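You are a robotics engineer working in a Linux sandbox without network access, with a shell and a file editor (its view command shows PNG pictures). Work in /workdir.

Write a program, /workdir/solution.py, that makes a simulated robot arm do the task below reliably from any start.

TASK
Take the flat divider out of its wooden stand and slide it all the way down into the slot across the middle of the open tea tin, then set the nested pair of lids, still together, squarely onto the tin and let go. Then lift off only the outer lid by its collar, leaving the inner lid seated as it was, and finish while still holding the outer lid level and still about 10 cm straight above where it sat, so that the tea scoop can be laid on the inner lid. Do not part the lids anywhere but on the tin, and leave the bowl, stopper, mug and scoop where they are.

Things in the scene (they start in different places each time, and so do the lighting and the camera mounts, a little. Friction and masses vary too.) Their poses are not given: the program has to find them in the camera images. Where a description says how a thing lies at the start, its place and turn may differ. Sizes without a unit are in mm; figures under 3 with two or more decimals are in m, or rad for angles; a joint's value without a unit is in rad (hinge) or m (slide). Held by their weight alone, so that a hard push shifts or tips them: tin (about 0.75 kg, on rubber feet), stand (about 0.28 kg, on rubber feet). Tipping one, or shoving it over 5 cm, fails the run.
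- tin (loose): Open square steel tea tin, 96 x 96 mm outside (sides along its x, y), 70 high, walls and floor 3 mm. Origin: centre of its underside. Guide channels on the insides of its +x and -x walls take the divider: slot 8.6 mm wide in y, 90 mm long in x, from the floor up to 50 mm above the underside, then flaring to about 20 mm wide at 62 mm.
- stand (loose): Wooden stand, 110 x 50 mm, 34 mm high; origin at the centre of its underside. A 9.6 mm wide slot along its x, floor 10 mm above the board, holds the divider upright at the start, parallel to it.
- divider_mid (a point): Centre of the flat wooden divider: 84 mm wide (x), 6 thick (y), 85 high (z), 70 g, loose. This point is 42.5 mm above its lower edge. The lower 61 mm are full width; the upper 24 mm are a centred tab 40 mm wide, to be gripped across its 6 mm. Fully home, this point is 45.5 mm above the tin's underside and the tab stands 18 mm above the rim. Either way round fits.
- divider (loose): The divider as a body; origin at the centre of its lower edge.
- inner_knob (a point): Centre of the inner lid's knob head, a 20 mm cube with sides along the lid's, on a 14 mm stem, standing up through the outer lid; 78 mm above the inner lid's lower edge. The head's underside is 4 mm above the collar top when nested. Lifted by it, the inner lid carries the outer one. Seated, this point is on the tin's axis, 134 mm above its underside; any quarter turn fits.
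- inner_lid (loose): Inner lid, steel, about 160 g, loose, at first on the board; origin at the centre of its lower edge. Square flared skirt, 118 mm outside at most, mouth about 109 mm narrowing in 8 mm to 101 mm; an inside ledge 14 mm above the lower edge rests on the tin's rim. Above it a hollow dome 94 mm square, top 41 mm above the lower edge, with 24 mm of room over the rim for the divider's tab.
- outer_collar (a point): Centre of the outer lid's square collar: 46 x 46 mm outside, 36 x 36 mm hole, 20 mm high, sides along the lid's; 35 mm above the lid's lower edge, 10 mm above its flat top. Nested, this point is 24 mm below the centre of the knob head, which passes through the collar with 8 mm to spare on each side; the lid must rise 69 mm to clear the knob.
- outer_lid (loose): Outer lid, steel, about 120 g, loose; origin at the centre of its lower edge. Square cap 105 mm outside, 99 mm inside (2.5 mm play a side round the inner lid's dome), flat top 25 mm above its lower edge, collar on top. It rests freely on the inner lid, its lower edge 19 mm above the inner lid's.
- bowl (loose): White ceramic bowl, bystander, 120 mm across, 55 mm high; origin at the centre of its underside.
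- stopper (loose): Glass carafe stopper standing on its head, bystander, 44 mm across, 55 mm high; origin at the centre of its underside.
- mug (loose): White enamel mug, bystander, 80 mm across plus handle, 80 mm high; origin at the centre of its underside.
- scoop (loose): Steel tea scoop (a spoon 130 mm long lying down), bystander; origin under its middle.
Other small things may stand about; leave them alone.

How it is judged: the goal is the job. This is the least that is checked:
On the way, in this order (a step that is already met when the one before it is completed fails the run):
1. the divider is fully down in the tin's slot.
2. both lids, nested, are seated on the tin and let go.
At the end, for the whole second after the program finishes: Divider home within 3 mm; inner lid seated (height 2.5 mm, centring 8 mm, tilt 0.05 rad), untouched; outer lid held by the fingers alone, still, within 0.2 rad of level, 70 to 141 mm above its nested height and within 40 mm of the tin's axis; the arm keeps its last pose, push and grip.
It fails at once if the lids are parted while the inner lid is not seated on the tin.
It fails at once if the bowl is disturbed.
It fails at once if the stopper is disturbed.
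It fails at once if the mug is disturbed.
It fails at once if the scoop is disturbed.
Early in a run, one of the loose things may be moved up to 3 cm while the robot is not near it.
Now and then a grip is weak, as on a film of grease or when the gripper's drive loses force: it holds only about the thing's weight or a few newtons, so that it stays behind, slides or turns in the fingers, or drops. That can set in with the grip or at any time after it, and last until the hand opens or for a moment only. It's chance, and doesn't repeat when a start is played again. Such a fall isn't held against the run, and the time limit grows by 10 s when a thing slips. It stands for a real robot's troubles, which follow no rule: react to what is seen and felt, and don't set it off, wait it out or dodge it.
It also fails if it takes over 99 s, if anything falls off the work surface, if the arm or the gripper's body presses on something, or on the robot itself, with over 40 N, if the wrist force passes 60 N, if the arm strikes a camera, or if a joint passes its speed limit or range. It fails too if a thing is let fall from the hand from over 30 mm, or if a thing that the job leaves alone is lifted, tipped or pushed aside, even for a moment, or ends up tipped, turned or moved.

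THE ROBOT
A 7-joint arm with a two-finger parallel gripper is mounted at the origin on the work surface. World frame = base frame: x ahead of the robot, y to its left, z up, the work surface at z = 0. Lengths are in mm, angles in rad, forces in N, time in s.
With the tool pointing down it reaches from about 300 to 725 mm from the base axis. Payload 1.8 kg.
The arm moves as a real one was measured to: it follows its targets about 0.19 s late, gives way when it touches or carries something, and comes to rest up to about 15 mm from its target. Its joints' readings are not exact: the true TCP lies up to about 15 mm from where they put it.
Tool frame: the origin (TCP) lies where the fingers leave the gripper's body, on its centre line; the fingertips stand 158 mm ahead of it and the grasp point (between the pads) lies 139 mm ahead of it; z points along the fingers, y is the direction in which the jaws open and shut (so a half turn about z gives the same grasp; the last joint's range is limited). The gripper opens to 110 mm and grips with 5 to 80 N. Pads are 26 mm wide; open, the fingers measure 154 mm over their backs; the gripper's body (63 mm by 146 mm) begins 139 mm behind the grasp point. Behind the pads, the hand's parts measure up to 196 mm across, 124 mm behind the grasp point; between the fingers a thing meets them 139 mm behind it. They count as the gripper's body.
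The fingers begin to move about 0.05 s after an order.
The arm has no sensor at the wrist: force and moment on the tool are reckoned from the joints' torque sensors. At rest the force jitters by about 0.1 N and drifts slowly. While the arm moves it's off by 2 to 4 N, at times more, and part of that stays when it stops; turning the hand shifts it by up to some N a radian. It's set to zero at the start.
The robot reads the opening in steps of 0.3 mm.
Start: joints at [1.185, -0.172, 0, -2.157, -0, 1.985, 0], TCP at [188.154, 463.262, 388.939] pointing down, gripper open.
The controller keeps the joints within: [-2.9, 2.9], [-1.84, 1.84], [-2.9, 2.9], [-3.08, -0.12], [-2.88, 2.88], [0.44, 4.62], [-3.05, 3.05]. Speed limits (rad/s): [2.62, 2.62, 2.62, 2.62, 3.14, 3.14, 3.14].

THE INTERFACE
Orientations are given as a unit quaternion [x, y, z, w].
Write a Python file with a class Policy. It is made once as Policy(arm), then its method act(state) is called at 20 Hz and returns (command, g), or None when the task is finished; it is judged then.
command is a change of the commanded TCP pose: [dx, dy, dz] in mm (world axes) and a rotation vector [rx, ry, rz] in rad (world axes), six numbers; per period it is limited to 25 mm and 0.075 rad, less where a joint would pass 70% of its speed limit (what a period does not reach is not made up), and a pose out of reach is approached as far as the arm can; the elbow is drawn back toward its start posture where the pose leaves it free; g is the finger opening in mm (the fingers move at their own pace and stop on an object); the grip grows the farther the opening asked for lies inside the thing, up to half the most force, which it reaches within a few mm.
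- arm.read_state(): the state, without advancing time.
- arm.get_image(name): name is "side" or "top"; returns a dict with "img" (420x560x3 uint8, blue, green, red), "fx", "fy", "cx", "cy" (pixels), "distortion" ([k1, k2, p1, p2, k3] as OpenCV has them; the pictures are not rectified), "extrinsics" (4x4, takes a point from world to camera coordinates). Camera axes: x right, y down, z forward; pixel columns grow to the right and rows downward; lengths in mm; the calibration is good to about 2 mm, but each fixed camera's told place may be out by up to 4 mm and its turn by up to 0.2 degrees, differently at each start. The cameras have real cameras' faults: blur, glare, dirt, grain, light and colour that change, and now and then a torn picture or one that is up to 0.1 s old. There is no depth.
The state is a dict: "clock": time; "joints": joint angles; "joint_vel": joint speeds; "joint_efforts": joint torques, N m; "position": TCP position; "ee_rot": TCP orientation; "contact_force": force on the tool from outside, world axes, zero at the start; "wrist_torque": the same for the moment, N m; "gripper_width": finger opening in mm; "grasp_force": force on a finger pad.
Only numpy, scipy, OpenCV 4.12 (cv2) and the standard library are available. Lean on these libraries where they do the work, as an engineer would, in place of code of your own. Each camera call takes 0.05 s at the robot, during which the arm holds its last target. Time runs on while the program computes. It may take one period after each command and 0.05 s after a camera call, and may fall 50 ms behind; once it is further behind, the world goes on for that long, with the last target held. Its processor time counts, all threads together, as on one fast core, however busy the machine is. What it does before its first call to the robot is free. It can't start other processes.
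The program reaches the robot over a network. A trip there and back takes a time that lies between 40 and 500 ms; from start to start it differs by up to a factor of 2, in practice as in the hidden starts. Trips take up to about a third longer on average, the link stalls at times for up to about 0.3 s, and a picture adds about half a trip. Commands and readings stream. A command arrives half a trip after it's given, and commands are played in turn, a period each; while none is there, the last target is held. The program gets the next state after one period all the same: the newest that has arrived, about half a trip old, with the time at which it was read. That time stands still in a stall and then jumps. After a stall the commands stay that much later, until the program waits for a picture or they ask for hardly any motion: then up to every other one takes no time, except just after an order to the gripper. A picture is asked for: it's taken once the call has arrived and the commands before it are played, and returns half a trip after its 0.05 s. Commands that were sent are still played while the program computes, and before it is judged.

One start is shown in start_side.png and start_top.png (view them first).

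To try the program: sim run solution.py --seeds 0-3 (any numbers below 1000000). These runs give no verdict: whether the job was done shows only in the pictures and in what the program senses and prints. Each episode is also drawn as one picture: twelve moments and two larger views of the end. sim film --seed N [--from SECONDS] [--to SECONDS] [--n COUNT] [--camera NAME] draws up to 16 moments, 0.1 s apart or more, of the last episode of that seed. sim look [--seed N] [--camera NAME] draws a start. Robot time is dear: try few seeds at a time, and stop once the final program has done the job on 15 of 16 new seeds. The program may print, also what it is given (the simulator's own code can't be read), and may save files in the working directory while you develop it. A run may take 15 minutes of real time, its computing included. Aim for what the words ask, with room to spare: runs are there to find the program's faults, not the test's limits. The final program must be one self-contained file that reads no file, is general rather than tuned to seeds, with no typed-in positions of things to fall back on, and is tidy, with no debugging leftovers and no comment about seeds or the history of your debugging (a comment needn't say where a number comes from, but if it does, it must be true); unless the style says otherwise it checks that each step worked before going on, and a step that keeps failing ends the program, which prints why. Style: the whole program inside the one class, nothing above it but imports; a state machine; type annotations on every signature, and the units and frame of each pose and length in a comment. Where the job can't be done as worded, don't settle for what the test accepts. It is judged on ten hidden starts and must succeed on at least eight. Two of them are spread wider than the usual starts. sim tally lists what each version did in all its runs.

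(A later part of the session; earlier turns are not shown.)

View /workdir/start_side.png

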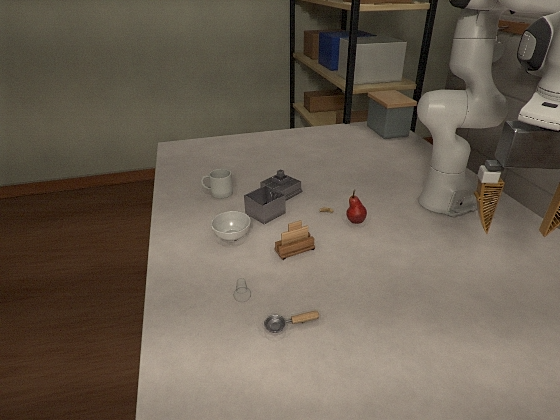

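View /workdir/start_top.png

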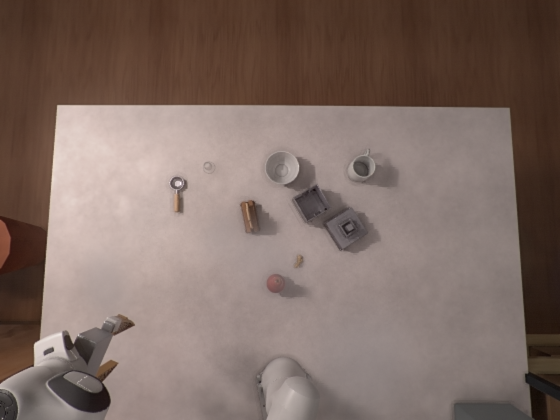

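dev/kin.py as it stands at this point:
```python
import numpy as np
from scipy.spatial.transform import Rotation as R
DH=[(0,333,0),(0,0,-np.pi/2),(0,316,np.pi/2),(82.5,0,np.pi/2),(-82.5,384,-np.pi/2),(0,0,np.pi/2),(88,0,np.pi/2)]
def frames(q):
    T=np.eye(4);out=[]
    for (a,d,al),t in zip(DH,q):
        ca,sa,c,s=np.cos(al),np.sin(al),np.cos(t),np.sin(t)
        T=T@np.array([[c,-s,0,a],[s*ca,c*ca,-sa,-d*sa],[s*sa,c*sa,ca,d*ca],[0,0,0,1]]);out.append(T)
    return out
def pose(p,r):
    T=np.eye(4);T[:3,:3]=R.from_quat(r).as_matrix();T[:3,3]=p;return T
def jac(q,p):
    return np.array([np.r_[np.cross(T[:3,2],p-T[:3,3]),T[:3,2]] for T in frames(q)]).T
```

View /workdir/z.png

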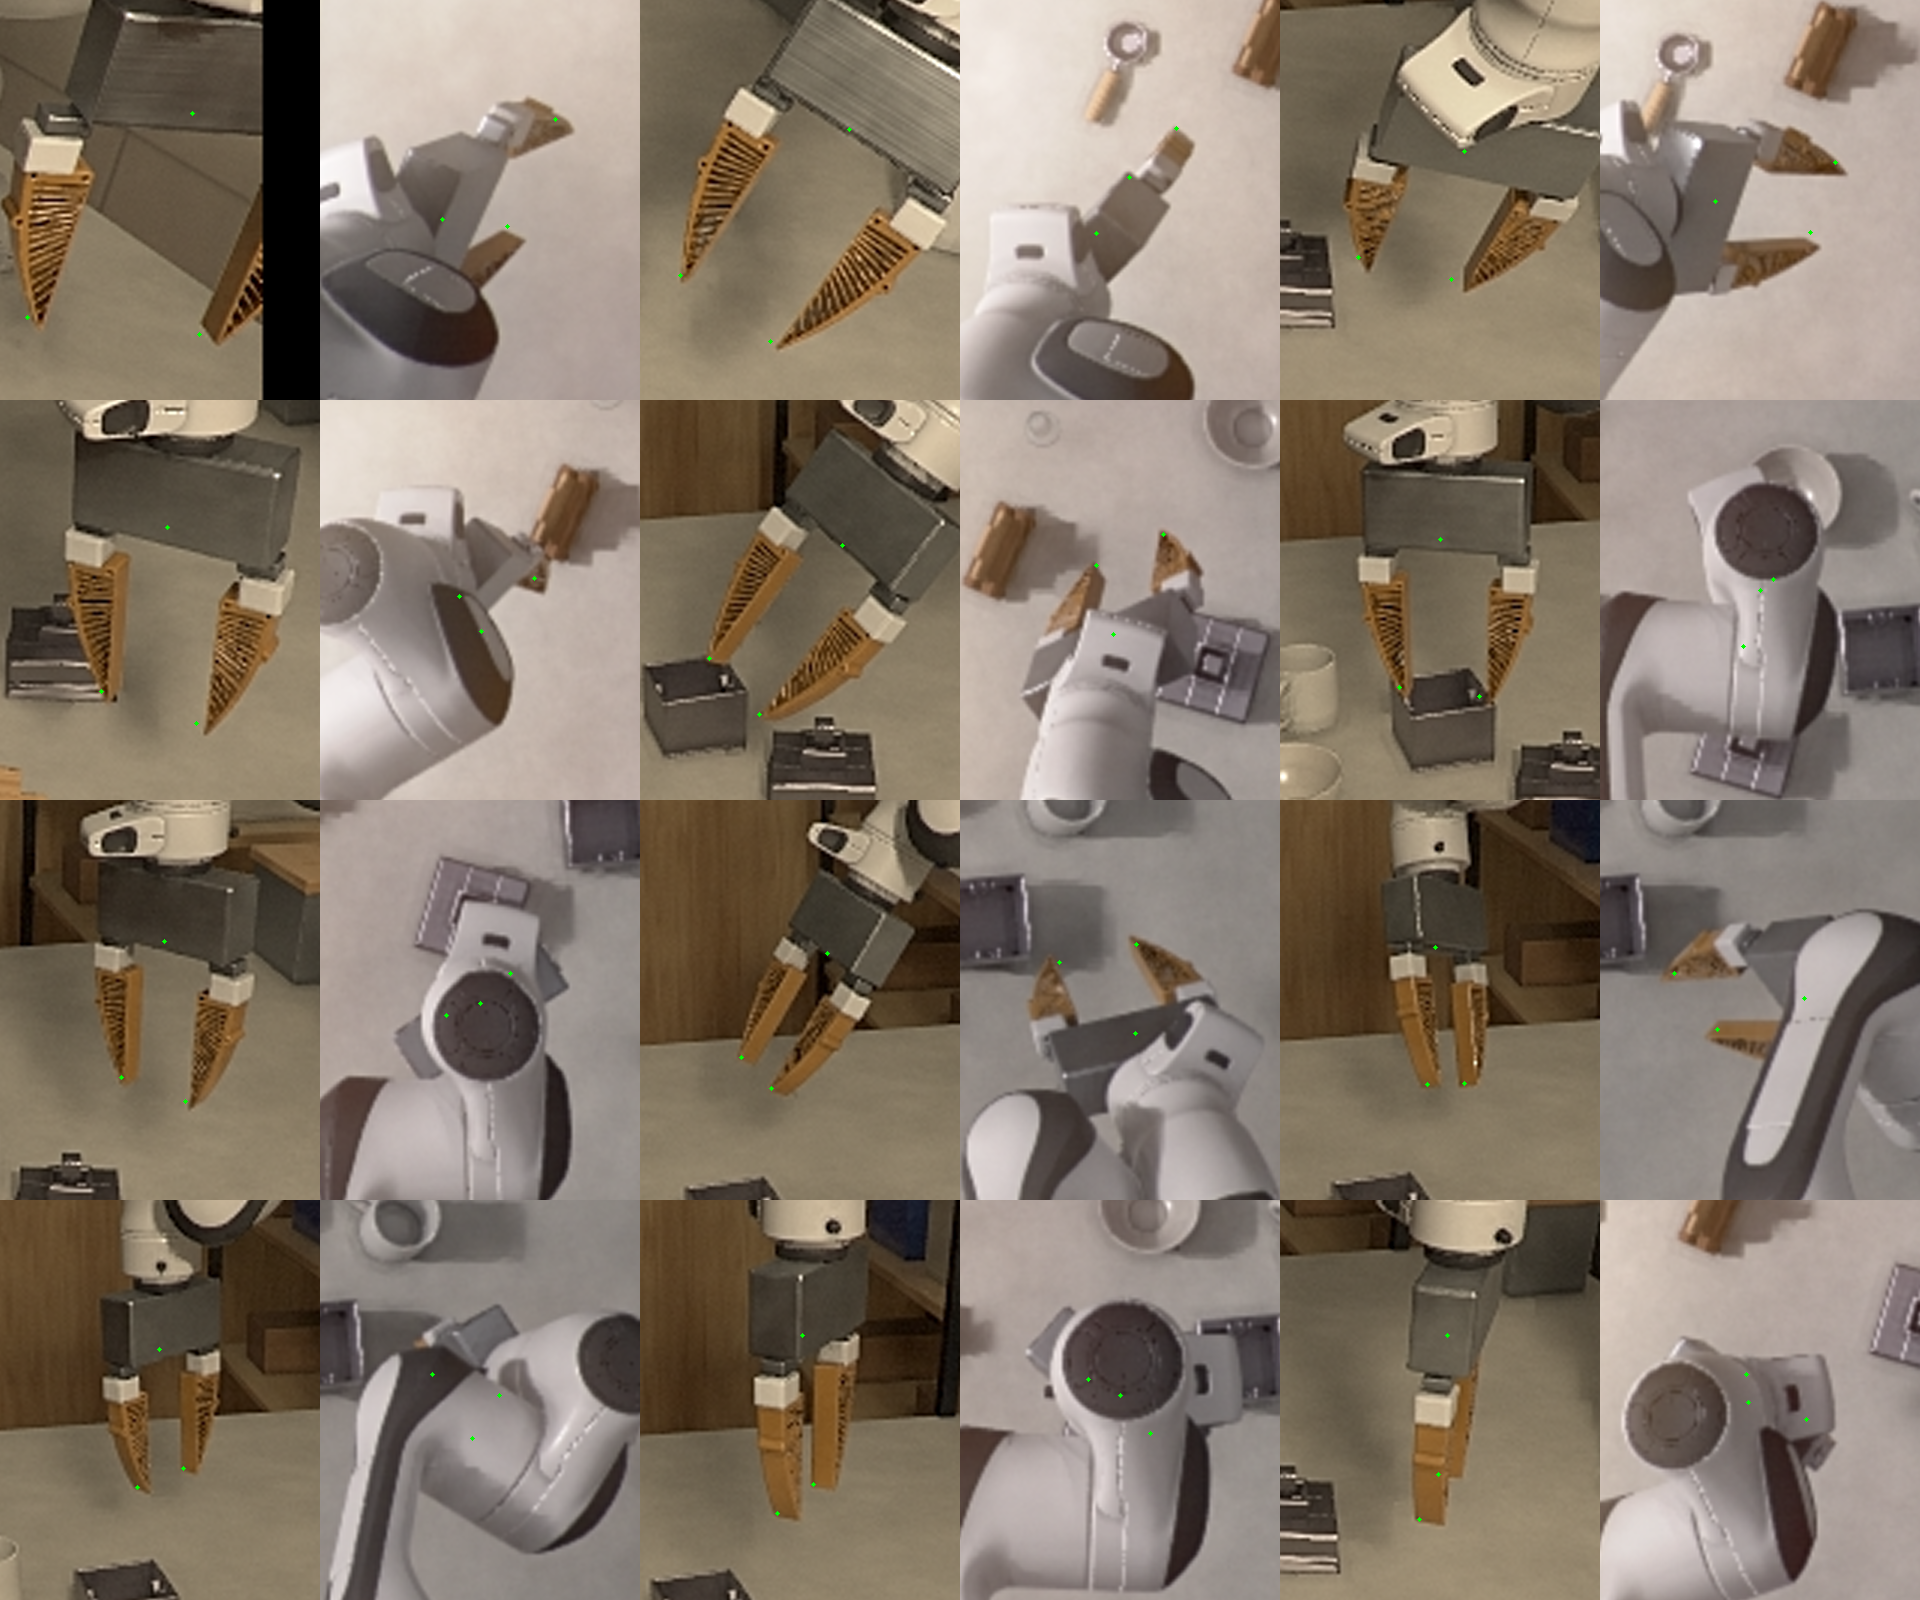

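```bash
cd /workdir; cat > dev/fitarm.py <<'E'
import pickle,sys;from kin import *
from scipy.optimize import least_squares
np.set_printoptions(precision=2,suppress=True,linewidth=200)
S=np.array([1e-3]*3+[1]*3)
def load(f):
    log,_=pickle.load(open(f,'rb'))
    t=np.array([l['clock'] for l in log]);q=np.array([l['joints'] for l in log]);v=np.array([l['joint_vel'] for l in log])
    idx=[i for i,l in enumerate(log) if l['tag'].startswith('ramp')]
    return log,t,q,v,idx
for f in ['data/mot_23588.pkl','data/mot_00508.pkl']:
  log,t,q,v,idx=load(f)
  J=np.array([jac(q[i],log[i]['position'])*S[:,None] for i in idx])
  best=[]
  for lag in range(1,8):
    E=np.array([np.r_[(log[i-lag]['cp']-log[i]['position'])*1e-3,(R.from_quat(log[i-lag]['cr'])*R.from_quat(log[i]['ee_rot']).inv()).as_rotvec()] for i in idx])
    dq=np.array([np.linalg.pinv(j)@e for j,e in zip(J,E)]);V=v[idx];mv=np.abs(V)>.012
    Kq=np.array([40,30,50,25,35,25,10.]);Dq=np.array([4,6,5,5,3,2,1.])
    def tau(p):
        Kx=np.array([p[0]]*3+[p[1]]*3);Dx=np.array([37]*3+[2]*3)*p[2]
        return np.einsum('nij,ni->nj',J,Kx*E-Dx*np.einsum('nij,nj->ni',J,V))+Kq*dq-Dq*p[3]*V
    def res(p):
        r=(tau(p)-p[4:11]*np.sign(V)-p[11:18])/p[4:11]
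        return r[mv]
    o=least_squares(res,np.r_[750,15,1,1,np.ones(7),np.zeros(7)],x_scale=np.r_[100,5,np.ones(16)],loss='soft_l1',f_scale=.2)
    print(lag,o.cost.round(2),o.x,np.std(o.fun).round(2))
E
python3 dev/fitarm.py
```

```text
1 23.01 [-3.33 -1.14 -1.48 -1.8   0.98  1.55  1.13  1.59  2.5   1.81  0.54 -0.05 -0.22 -0.19  0.06 -0.    0.21 -0.04] 0.32
2 20.66 [43.02 -0.08 -0.82 -0.49  0.8   1.18  0.9   1.23  1.93  1.39  0.45 -0.09 -0.23 -0.21  0.14  0.12  0.11 -0.11] 0.3
3 17.33 [93.96  1.48 -0.3   0.32  0.68  0.94  0.73  1.    1.52  1.07  0.39 -0.11 -0.27 -0.23  0.23  0.22  0.03 -0.16] 0.27
4 13.35 [143.1    3.25   0.04   0.7    0.6    0.82   0.63   0.88   1.24   0.87   0.36  -0.14  -0.33  -0.24   0.32   0.28  -0.01  -0.2 ] 0.23
5 9.47 [185.22   4.83   0.19   0.82   0.54   0.75   0.57   0.81   1.04   0.73   0.34  -0.15  -0.38  -0.26   0.4    0.33  -0.02  -0.24] 0.18
6 6.96 [206.84   5.64   0.1    0.71   0.5    0.73   0.53   0.79   0.92   0.64   0.32  -0.16  -0.41  -0.27   0.44   0.36  -0.03  -0.25] 0.15
7 6.78 [221.64   6.24  -0.12   0.33   0.51   0.77   0.52   0.82   0.88   0.61   0.32  -0.16  -0.44  -0.27   0.46   0.37  -0.03  -0.26] 0.15
1 26.07 [-59.03  -0.97  -4.06 -10.32   2.38   4.08   2.65   4.07   5.79   4.15   1.15   0.02  -0.26  -0.2   -0.15  -0.69   0.82   0.21] 0.36
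2 25.53 [-53.62  -1.21  -3.39  -7.5    1.93   3.24   2.18   3.24   4.78   3.43   0.95   0.    -0.22  -0.2   -0.1   -0.5    0.67   0.13] 0.35
3 24.77 [-46.69  -1.49  -2.78  -5.06   1.54   2.51   1.76   2.52   3.88   2.79   0.78  -0.02  -0.18  -0.2   -0.05  -0.32   0.53   0.07] 0.34
4 23.73 [-34.65  -1.66  -2.22  -3.04   1.22   1.89   1.41   1.92   3.11   2.23   0.64  -0.04  -0.15  -0.2    0.    -0.15   0.4    0.01] 0.33
5 22.3 [-10.02  -1.44  -1.67  -1.5    1.     1.4    1.14   1.45   2.48   1.76   0.52  -0.06  -0.14  -0.21   0.07  -0.     0.29  -0.05] 0.32
6 20.45 [34.51 -0.45 -1.15 -0.49  0.91  1.08  0.98  1.14  2.01  1.4   0.45 -0.1  -0.19 -0.24  0.15  0.11  0.21 -0.1 ] 0.3
7 18.36 [116.36   1.59  -0.68   0.01   0.97   0.94   0.98   1.     1.71   1.15   0.41  -0.15  -0.29  -0.3    0.29   0.18   0.17  -0.15] 0.28
```

```bash
cd /workdir; sed -i 's/range(1,8)/range(6,12)/' dev/fitarm.py; python3 dev/fitarm.py; python3 - <<'E'
import pickle,numpy as np
np.set_printoptions(precision=2,suppress=True,linewidth=200)
for f in ['data/mot_23588.pkl','data/mot_00508.pkl']:
    log,p=pickle.load(open(f,'rb'));t=np.array([l['clock'] for l in log]);dt=np.diff(t)
    print([(i,round(d,2)) for i,d in enumerate(dt) if abs(d-.05)>.03])
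    for l in log[-60::4]: print(l['clock'],l['position'],l['cp'],l['contact_force'],l['wrist_torque'])
E
```

```text
6 6.96 [206.84   5.64   0.1    0.71   0.5    0.73   0.53   0.79   0.92   0.64   0.32  -0.16  -0.41  -0.27   0.44   0.36  -0.03  -0.25] 0.15
7 6.78 [221.64   6.24  -0.12   0.33   0.51   0.77   0.52   0.82   0.88   0.61   0.32  -0.16  -0.44  -0.27   0.46   0.37  -0.03  -0.26] 0.15
8 7.61 [239.27   6.83  -0.38  -0.1    0.51   0.83   0.53   0.87   0.85   0.58   0.32  -0.17  -0.47  -0.28   0.48   0.37  -0.02  -0.27] 0.17
9 8.98 [246.49   7.05  -0.68  -0.53   0.52   0.88   0.52   0.9    0.82   0.56   0.31  -0.17  -0.49  -0.28   0.49   0.38  -0.02  -0.27] 0.19
10 10.93 [260.36   7.24  -1.01  -1.05   0.54   0.96   0.53   0.97   0.82   0.55   0.31  -0.18  -0.52  -0.29   0.5    0.38  -0.02  -0.28] 0.21
11 13.22 [276.5    7.52  -1.38  -1.63   0.56   1.06   0.55   1.05   0.83   0.56   0.32  -0.19  -0.57  -0.29   0.52   0.37  -0.01  -0.28] 0.24
6 20.45 [34.51 -0.45 -1.15 -0.49  0.91  1.08  0.98  1.14  2.01  1.4   0.45 -0.1  -0.19 -0.24  0.15  0.11  0.21 -0.1 ] 0.3
7 18.36 [116.36   1.59  -0.68   0.01   0.97   0.94   0.98   1.     1.71   1.15   0.41  -0.15  -0.29  -0.3    0.29   0.18   0.17  -0.15] 0.28
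8 16.56 [219.77   3.75  -0.42   0.13   1.14   0.92   1.12   0.99   1.53   0.98   0.4   -0.22  -0.45  -0.37   0.45   0.24   0.15  -0.2 ] 0.26
9 15.63 [275.02   4.43  -0.52   0.09   1.21   0.91   1.19   0.99   1.39   0.88   0.38  -0.26  -0.53  -0.41   0.54   0.27   0.13  -0.22] 0.25
10 15.6 [233.77   3.83  -0.86  -0.06   1.08   0.86   1.06   0.9    1.29   0.84   0.35  -0.23  -0.46  -0.37   0.48   0.29   0.09  -0.22] 0.25
11 16.04 [51.11  2.43 -1.04 -0.4   0.64  0.77  0.66  0.73  1.21  0.9   0.33 -0.06 -0.2  -0.2   0.21  0.31  0.02 -0.2 ] 0.25
[(0, np.float64(0.61)), (30, np.float64(0.86)), (62, np.float64(0.72)), (90, np.float64(0.73)), (92, np.float64(0.01)), (93, np.float64(0.09)), (119, np.float64(0.77)), (153, np.float64(0.73)), (182, np.float64(0.74)), (214, np.float64(0.71)), (259, np.float64(0.73)), (287, np.float64(0.73)), (322, np.float64(0.72)), (352, np.float64(0.72)), (658, np.float64(0.01)), (659, np.float64(0.08)), (888, np.float64(0.77))]
51.1417 [368.76 169.96 170.38] [370. 170. 160.] [ 0.29 -2.14  0.32] [-0.1  -0.09 -0.08]
51.3417 [368.8  169.96 166.38] [370. 170. 156.] [ 0.45 -2.2  -0.47] [-0.09 -0.08 -0.08]
51.5417 [368.84 169.95 162.38] [370. 170. 152.] [ 0.01 -1.74 -0.8 ] [-0.06 -0.03 -0.07]
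51.7333 [368.94 170.03 160.2 ] [370. 170. 148.] [-2.63 -3.    6.31] [-0.44  0.85 -0.08]
51.9417 [368.88 170.11 160.17] [370. 170. 144.] [-2.92 -3.06  6.9 ] [-0.44  0.97 -0.08]
52.1417 [368.71 170.12 159.95] [370. 170. 141.] [-3.97 -3.44 10.67] [-0.59  1.4  -0.07]
52.3417 [368.55 170.15 159.77] [370. 170. 141.] [-5.18 -3.72 14.32] [-0.75  1.85 -0.06]
52.5333 [368.49 170.17 159.7 ] [370. 170. 141.] [-5.55 -4.07 16.  ] [-0.82  2.   -0.07]
53.45 [368.5  170.15 159.71] [370. 170. 144.] [-5.66 -4.03 15.79] [-0.84  2.01 -0.07]
53.65 [368.51 170.15 159.71] [370. 170. 148.] [-5.74 -4.01 15.88] [-0.84  2.01 -0.08]
53.85 [368.52 170.15 159.75] [370. 170. 152.] [-5.65 -4.1  15.11] [-0.86  2.   -0.07]
54.05 [368.59 170.17 159.9 ] [370. 170. 156.] [-5.96 -4.33 13.14] [-0.89  2.02 -0.07]
54.25 [368.61 170.18 160.05] [370. 170. 160.] [-5.49 -4.33 10.19] [-0.86  1.88 -0.08]
54.45 [368.65 170.19 160.23] [370. 170. 164.] [-4.82 -4.    7.25] [-0.75  1.61 -0.07]
54.65 [368.68 170.19 160.44] [370. 170. 168.] [-3.58 -3.4   3.77] [-0.56  1.18 -0.08]
[(0, np.float64(0.72)), (30, np.float64(1.12)), (44, np.float64(0.02)), (45, np.float64(0.0)), (46, np.float64(0.0)), (47, np.float64(0.0)), (48, np.float64(0.23)), (62, np.float64(0.98)), (90, np.float64(0.84)), (119, np.float64(0.86)), (153, np.float64(0.84)), (182, np.float64(0.85)), (214, np.float64(0.85)), (259, np.float64(0.87)), (287, np.float64(0.84)), (322, np.float64(0.85)), (352, np.float64(0.84)), (547, np.float64(0.01)), (548, np.float64(0.0)), (549, np.float64(0.0)), (550, np.float64(0.0)), (551, np.float64(0.25)), (606, np.float64(0.0)), (607, np.float64(0.0)), (608, np.float64(0.17)), (884, np.float64(1.04))]
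52.6667 [368.67 169.96 178.47] [370. 170. 164.] [2.29 3.72 1.06] [ 0.55 -0.36 -0.11]
52.8667 [368.72 169.97 174.53] [370. 170. 160.] [1.74 3.63 1.72] [ 0.54 -0.24 -0.13]
53.0667 [368.76 169.96 170.54] [370. 170. 156.] [1.48 3.16 1.53] [ 0.47 -0.2  -0.12]
53.2667 [368.8  169.96 166.54] [370. 170. 152.] [1.47 3.87 1.39] [ 0.57 -0.22 -0.14]
53.4583 [368.84 169.96 162.71] [370. 170. 148.] [2.11 3.2  2.23] [ 0.44 -0.27 -0.09]
53.65 [368.94 170.02 160.2 ] [370. 170. 145.] [-0.67  2.44 10.33] [ 0.1   0.69 -0.11]
53.85 [368.9  170.1  160.19] [370. 170. 145.] [-0.87  2.65 10.35] [ 0.16  0.73 -0.12]
54.0667 [368.72 170.12 159.96] [370. 170. 145.] [-2.02  2.22 14.25] [-0.01  1.2  -0.12]
55.275 [368.65 170.14 159.89] [370. 170. 148.] [-2.79  1.94 15.75] [-0.08  1.4  -0.13]
55.475 [368.65 170.14 159.89] [370. 170. 152.] [-2.72  2.03 15.87] [-0.09  1.41 -0.13]
55.6667 [368.65 170.13 159.89] [370. 170. 156.] [-2.92  1.94 15.69] [-0.1   1.4  -0.13]
55.875 [368.72 170.15 160.05] [370. 170. 160.] [-2.9   1.94 13.4 ] [-0.13  1.43 -0.13]
56.0667 [368.78 170.17 160.21] [370. 170. 164.] [-2.39  1.94 10.66] [-0.08  1.25 -0.13]
56.2667 [368.86 170.2  160.41] [370. 170. 168.] [-1.78  2.08  7.59] [ 0.02  0.97 -0.13]
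56.475 [369.01 170.24 160.76] [370. 170. 172.] [0.69 3.25 2.69] [ 0.41  0.09 -0.13]
```

```bash
cd /workdir; cat > dev/u.py <<'E'
import pickle,cv2,sys;from kin import *
np.set_printoptions(precision=2,suppress=True,linewidth=200)
def proj(d,P):
    E=np.array(d['extrinsics']);K=np.array([[d['fx'],0,d['cx']],[0,d['fy'],d['cy']],[0,0,1]])
    return cv2.projectPoints(np.array(P,float).reshape(-1,3),cv2.Rodrigues(E[:3,:3])[0],E[:3,3],K,np.array(d['distortion']))[0].reshape(-1,2)
E
cat > dev/m5.py <<'E'
from u import *
log,pics=pickle.load(open('data/mot_23588.pkl','rb'))
log,p2=pickle.load(open('data/mot.pkl','rb'))
a=[]
for d in (pics[2],p2[4],pics[10]):
    s=d['state'];r=R.from_quat(s['ee_rot']);E=np.array(d['extrinsics']);c=r.inv().apply(-E[:3,:3].T@E[:3,3]-s['position']);print(c,s['gripper_width'])
    Y,Z=np.meshgrid(np.arange(-120,120,.4),np.arange(-100,180,.4))
    uv=proj(d,s['position']+r.apply(np.c_[np.full(Y.size,13*np.sign(c[0])),Y.ravel(),Z.ravel()])).astype('f4').reshape(*Y.shape,2)
    im=cv2.remap(d['img'],uv,None,cv2.INTER_CUBIC)
    for y in range(-120,120,20):
        for z in range(-100,180,20): cv2.circle(im,(int((y+120)/.4),int((z+100)/.4)),2,(0,255,0) if y and z else (0,0,255),-1)
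    a.append(im)
cv2.imwrite('z.png',np.hstack(a))
b=[]
for i,(x,y) in {3:(291,285),8:(327,297),11:(322,269),6:(267,245),7:(287,195),9:(255,180)}.items():
    d=pickle.load(open(f'data/s{i}.pkl','rb'));im=np.mean([q['img'] for q in d if q['name']=='side'],0).astype('u1')
    b.append(cv2.resize(im[y-32:y+32,x-32:x+32],None,fx=9,fy=9,interpolation=cv2.INTER_CUBIC))
cv2.imwrite('zs.png',np.vstack([np.hstack(b[:3]),np.hstack(b[3:])]))
E
python3 dev/m5.py
```

View /workdir/z.png

View /workdir/zs.png

```text
[ 798.74  -63.42 -126.24] 79.968
[ 815.8   295.78 -421.45] 109.888
[ 964.78 -203.92 -363.23] 79.968
```

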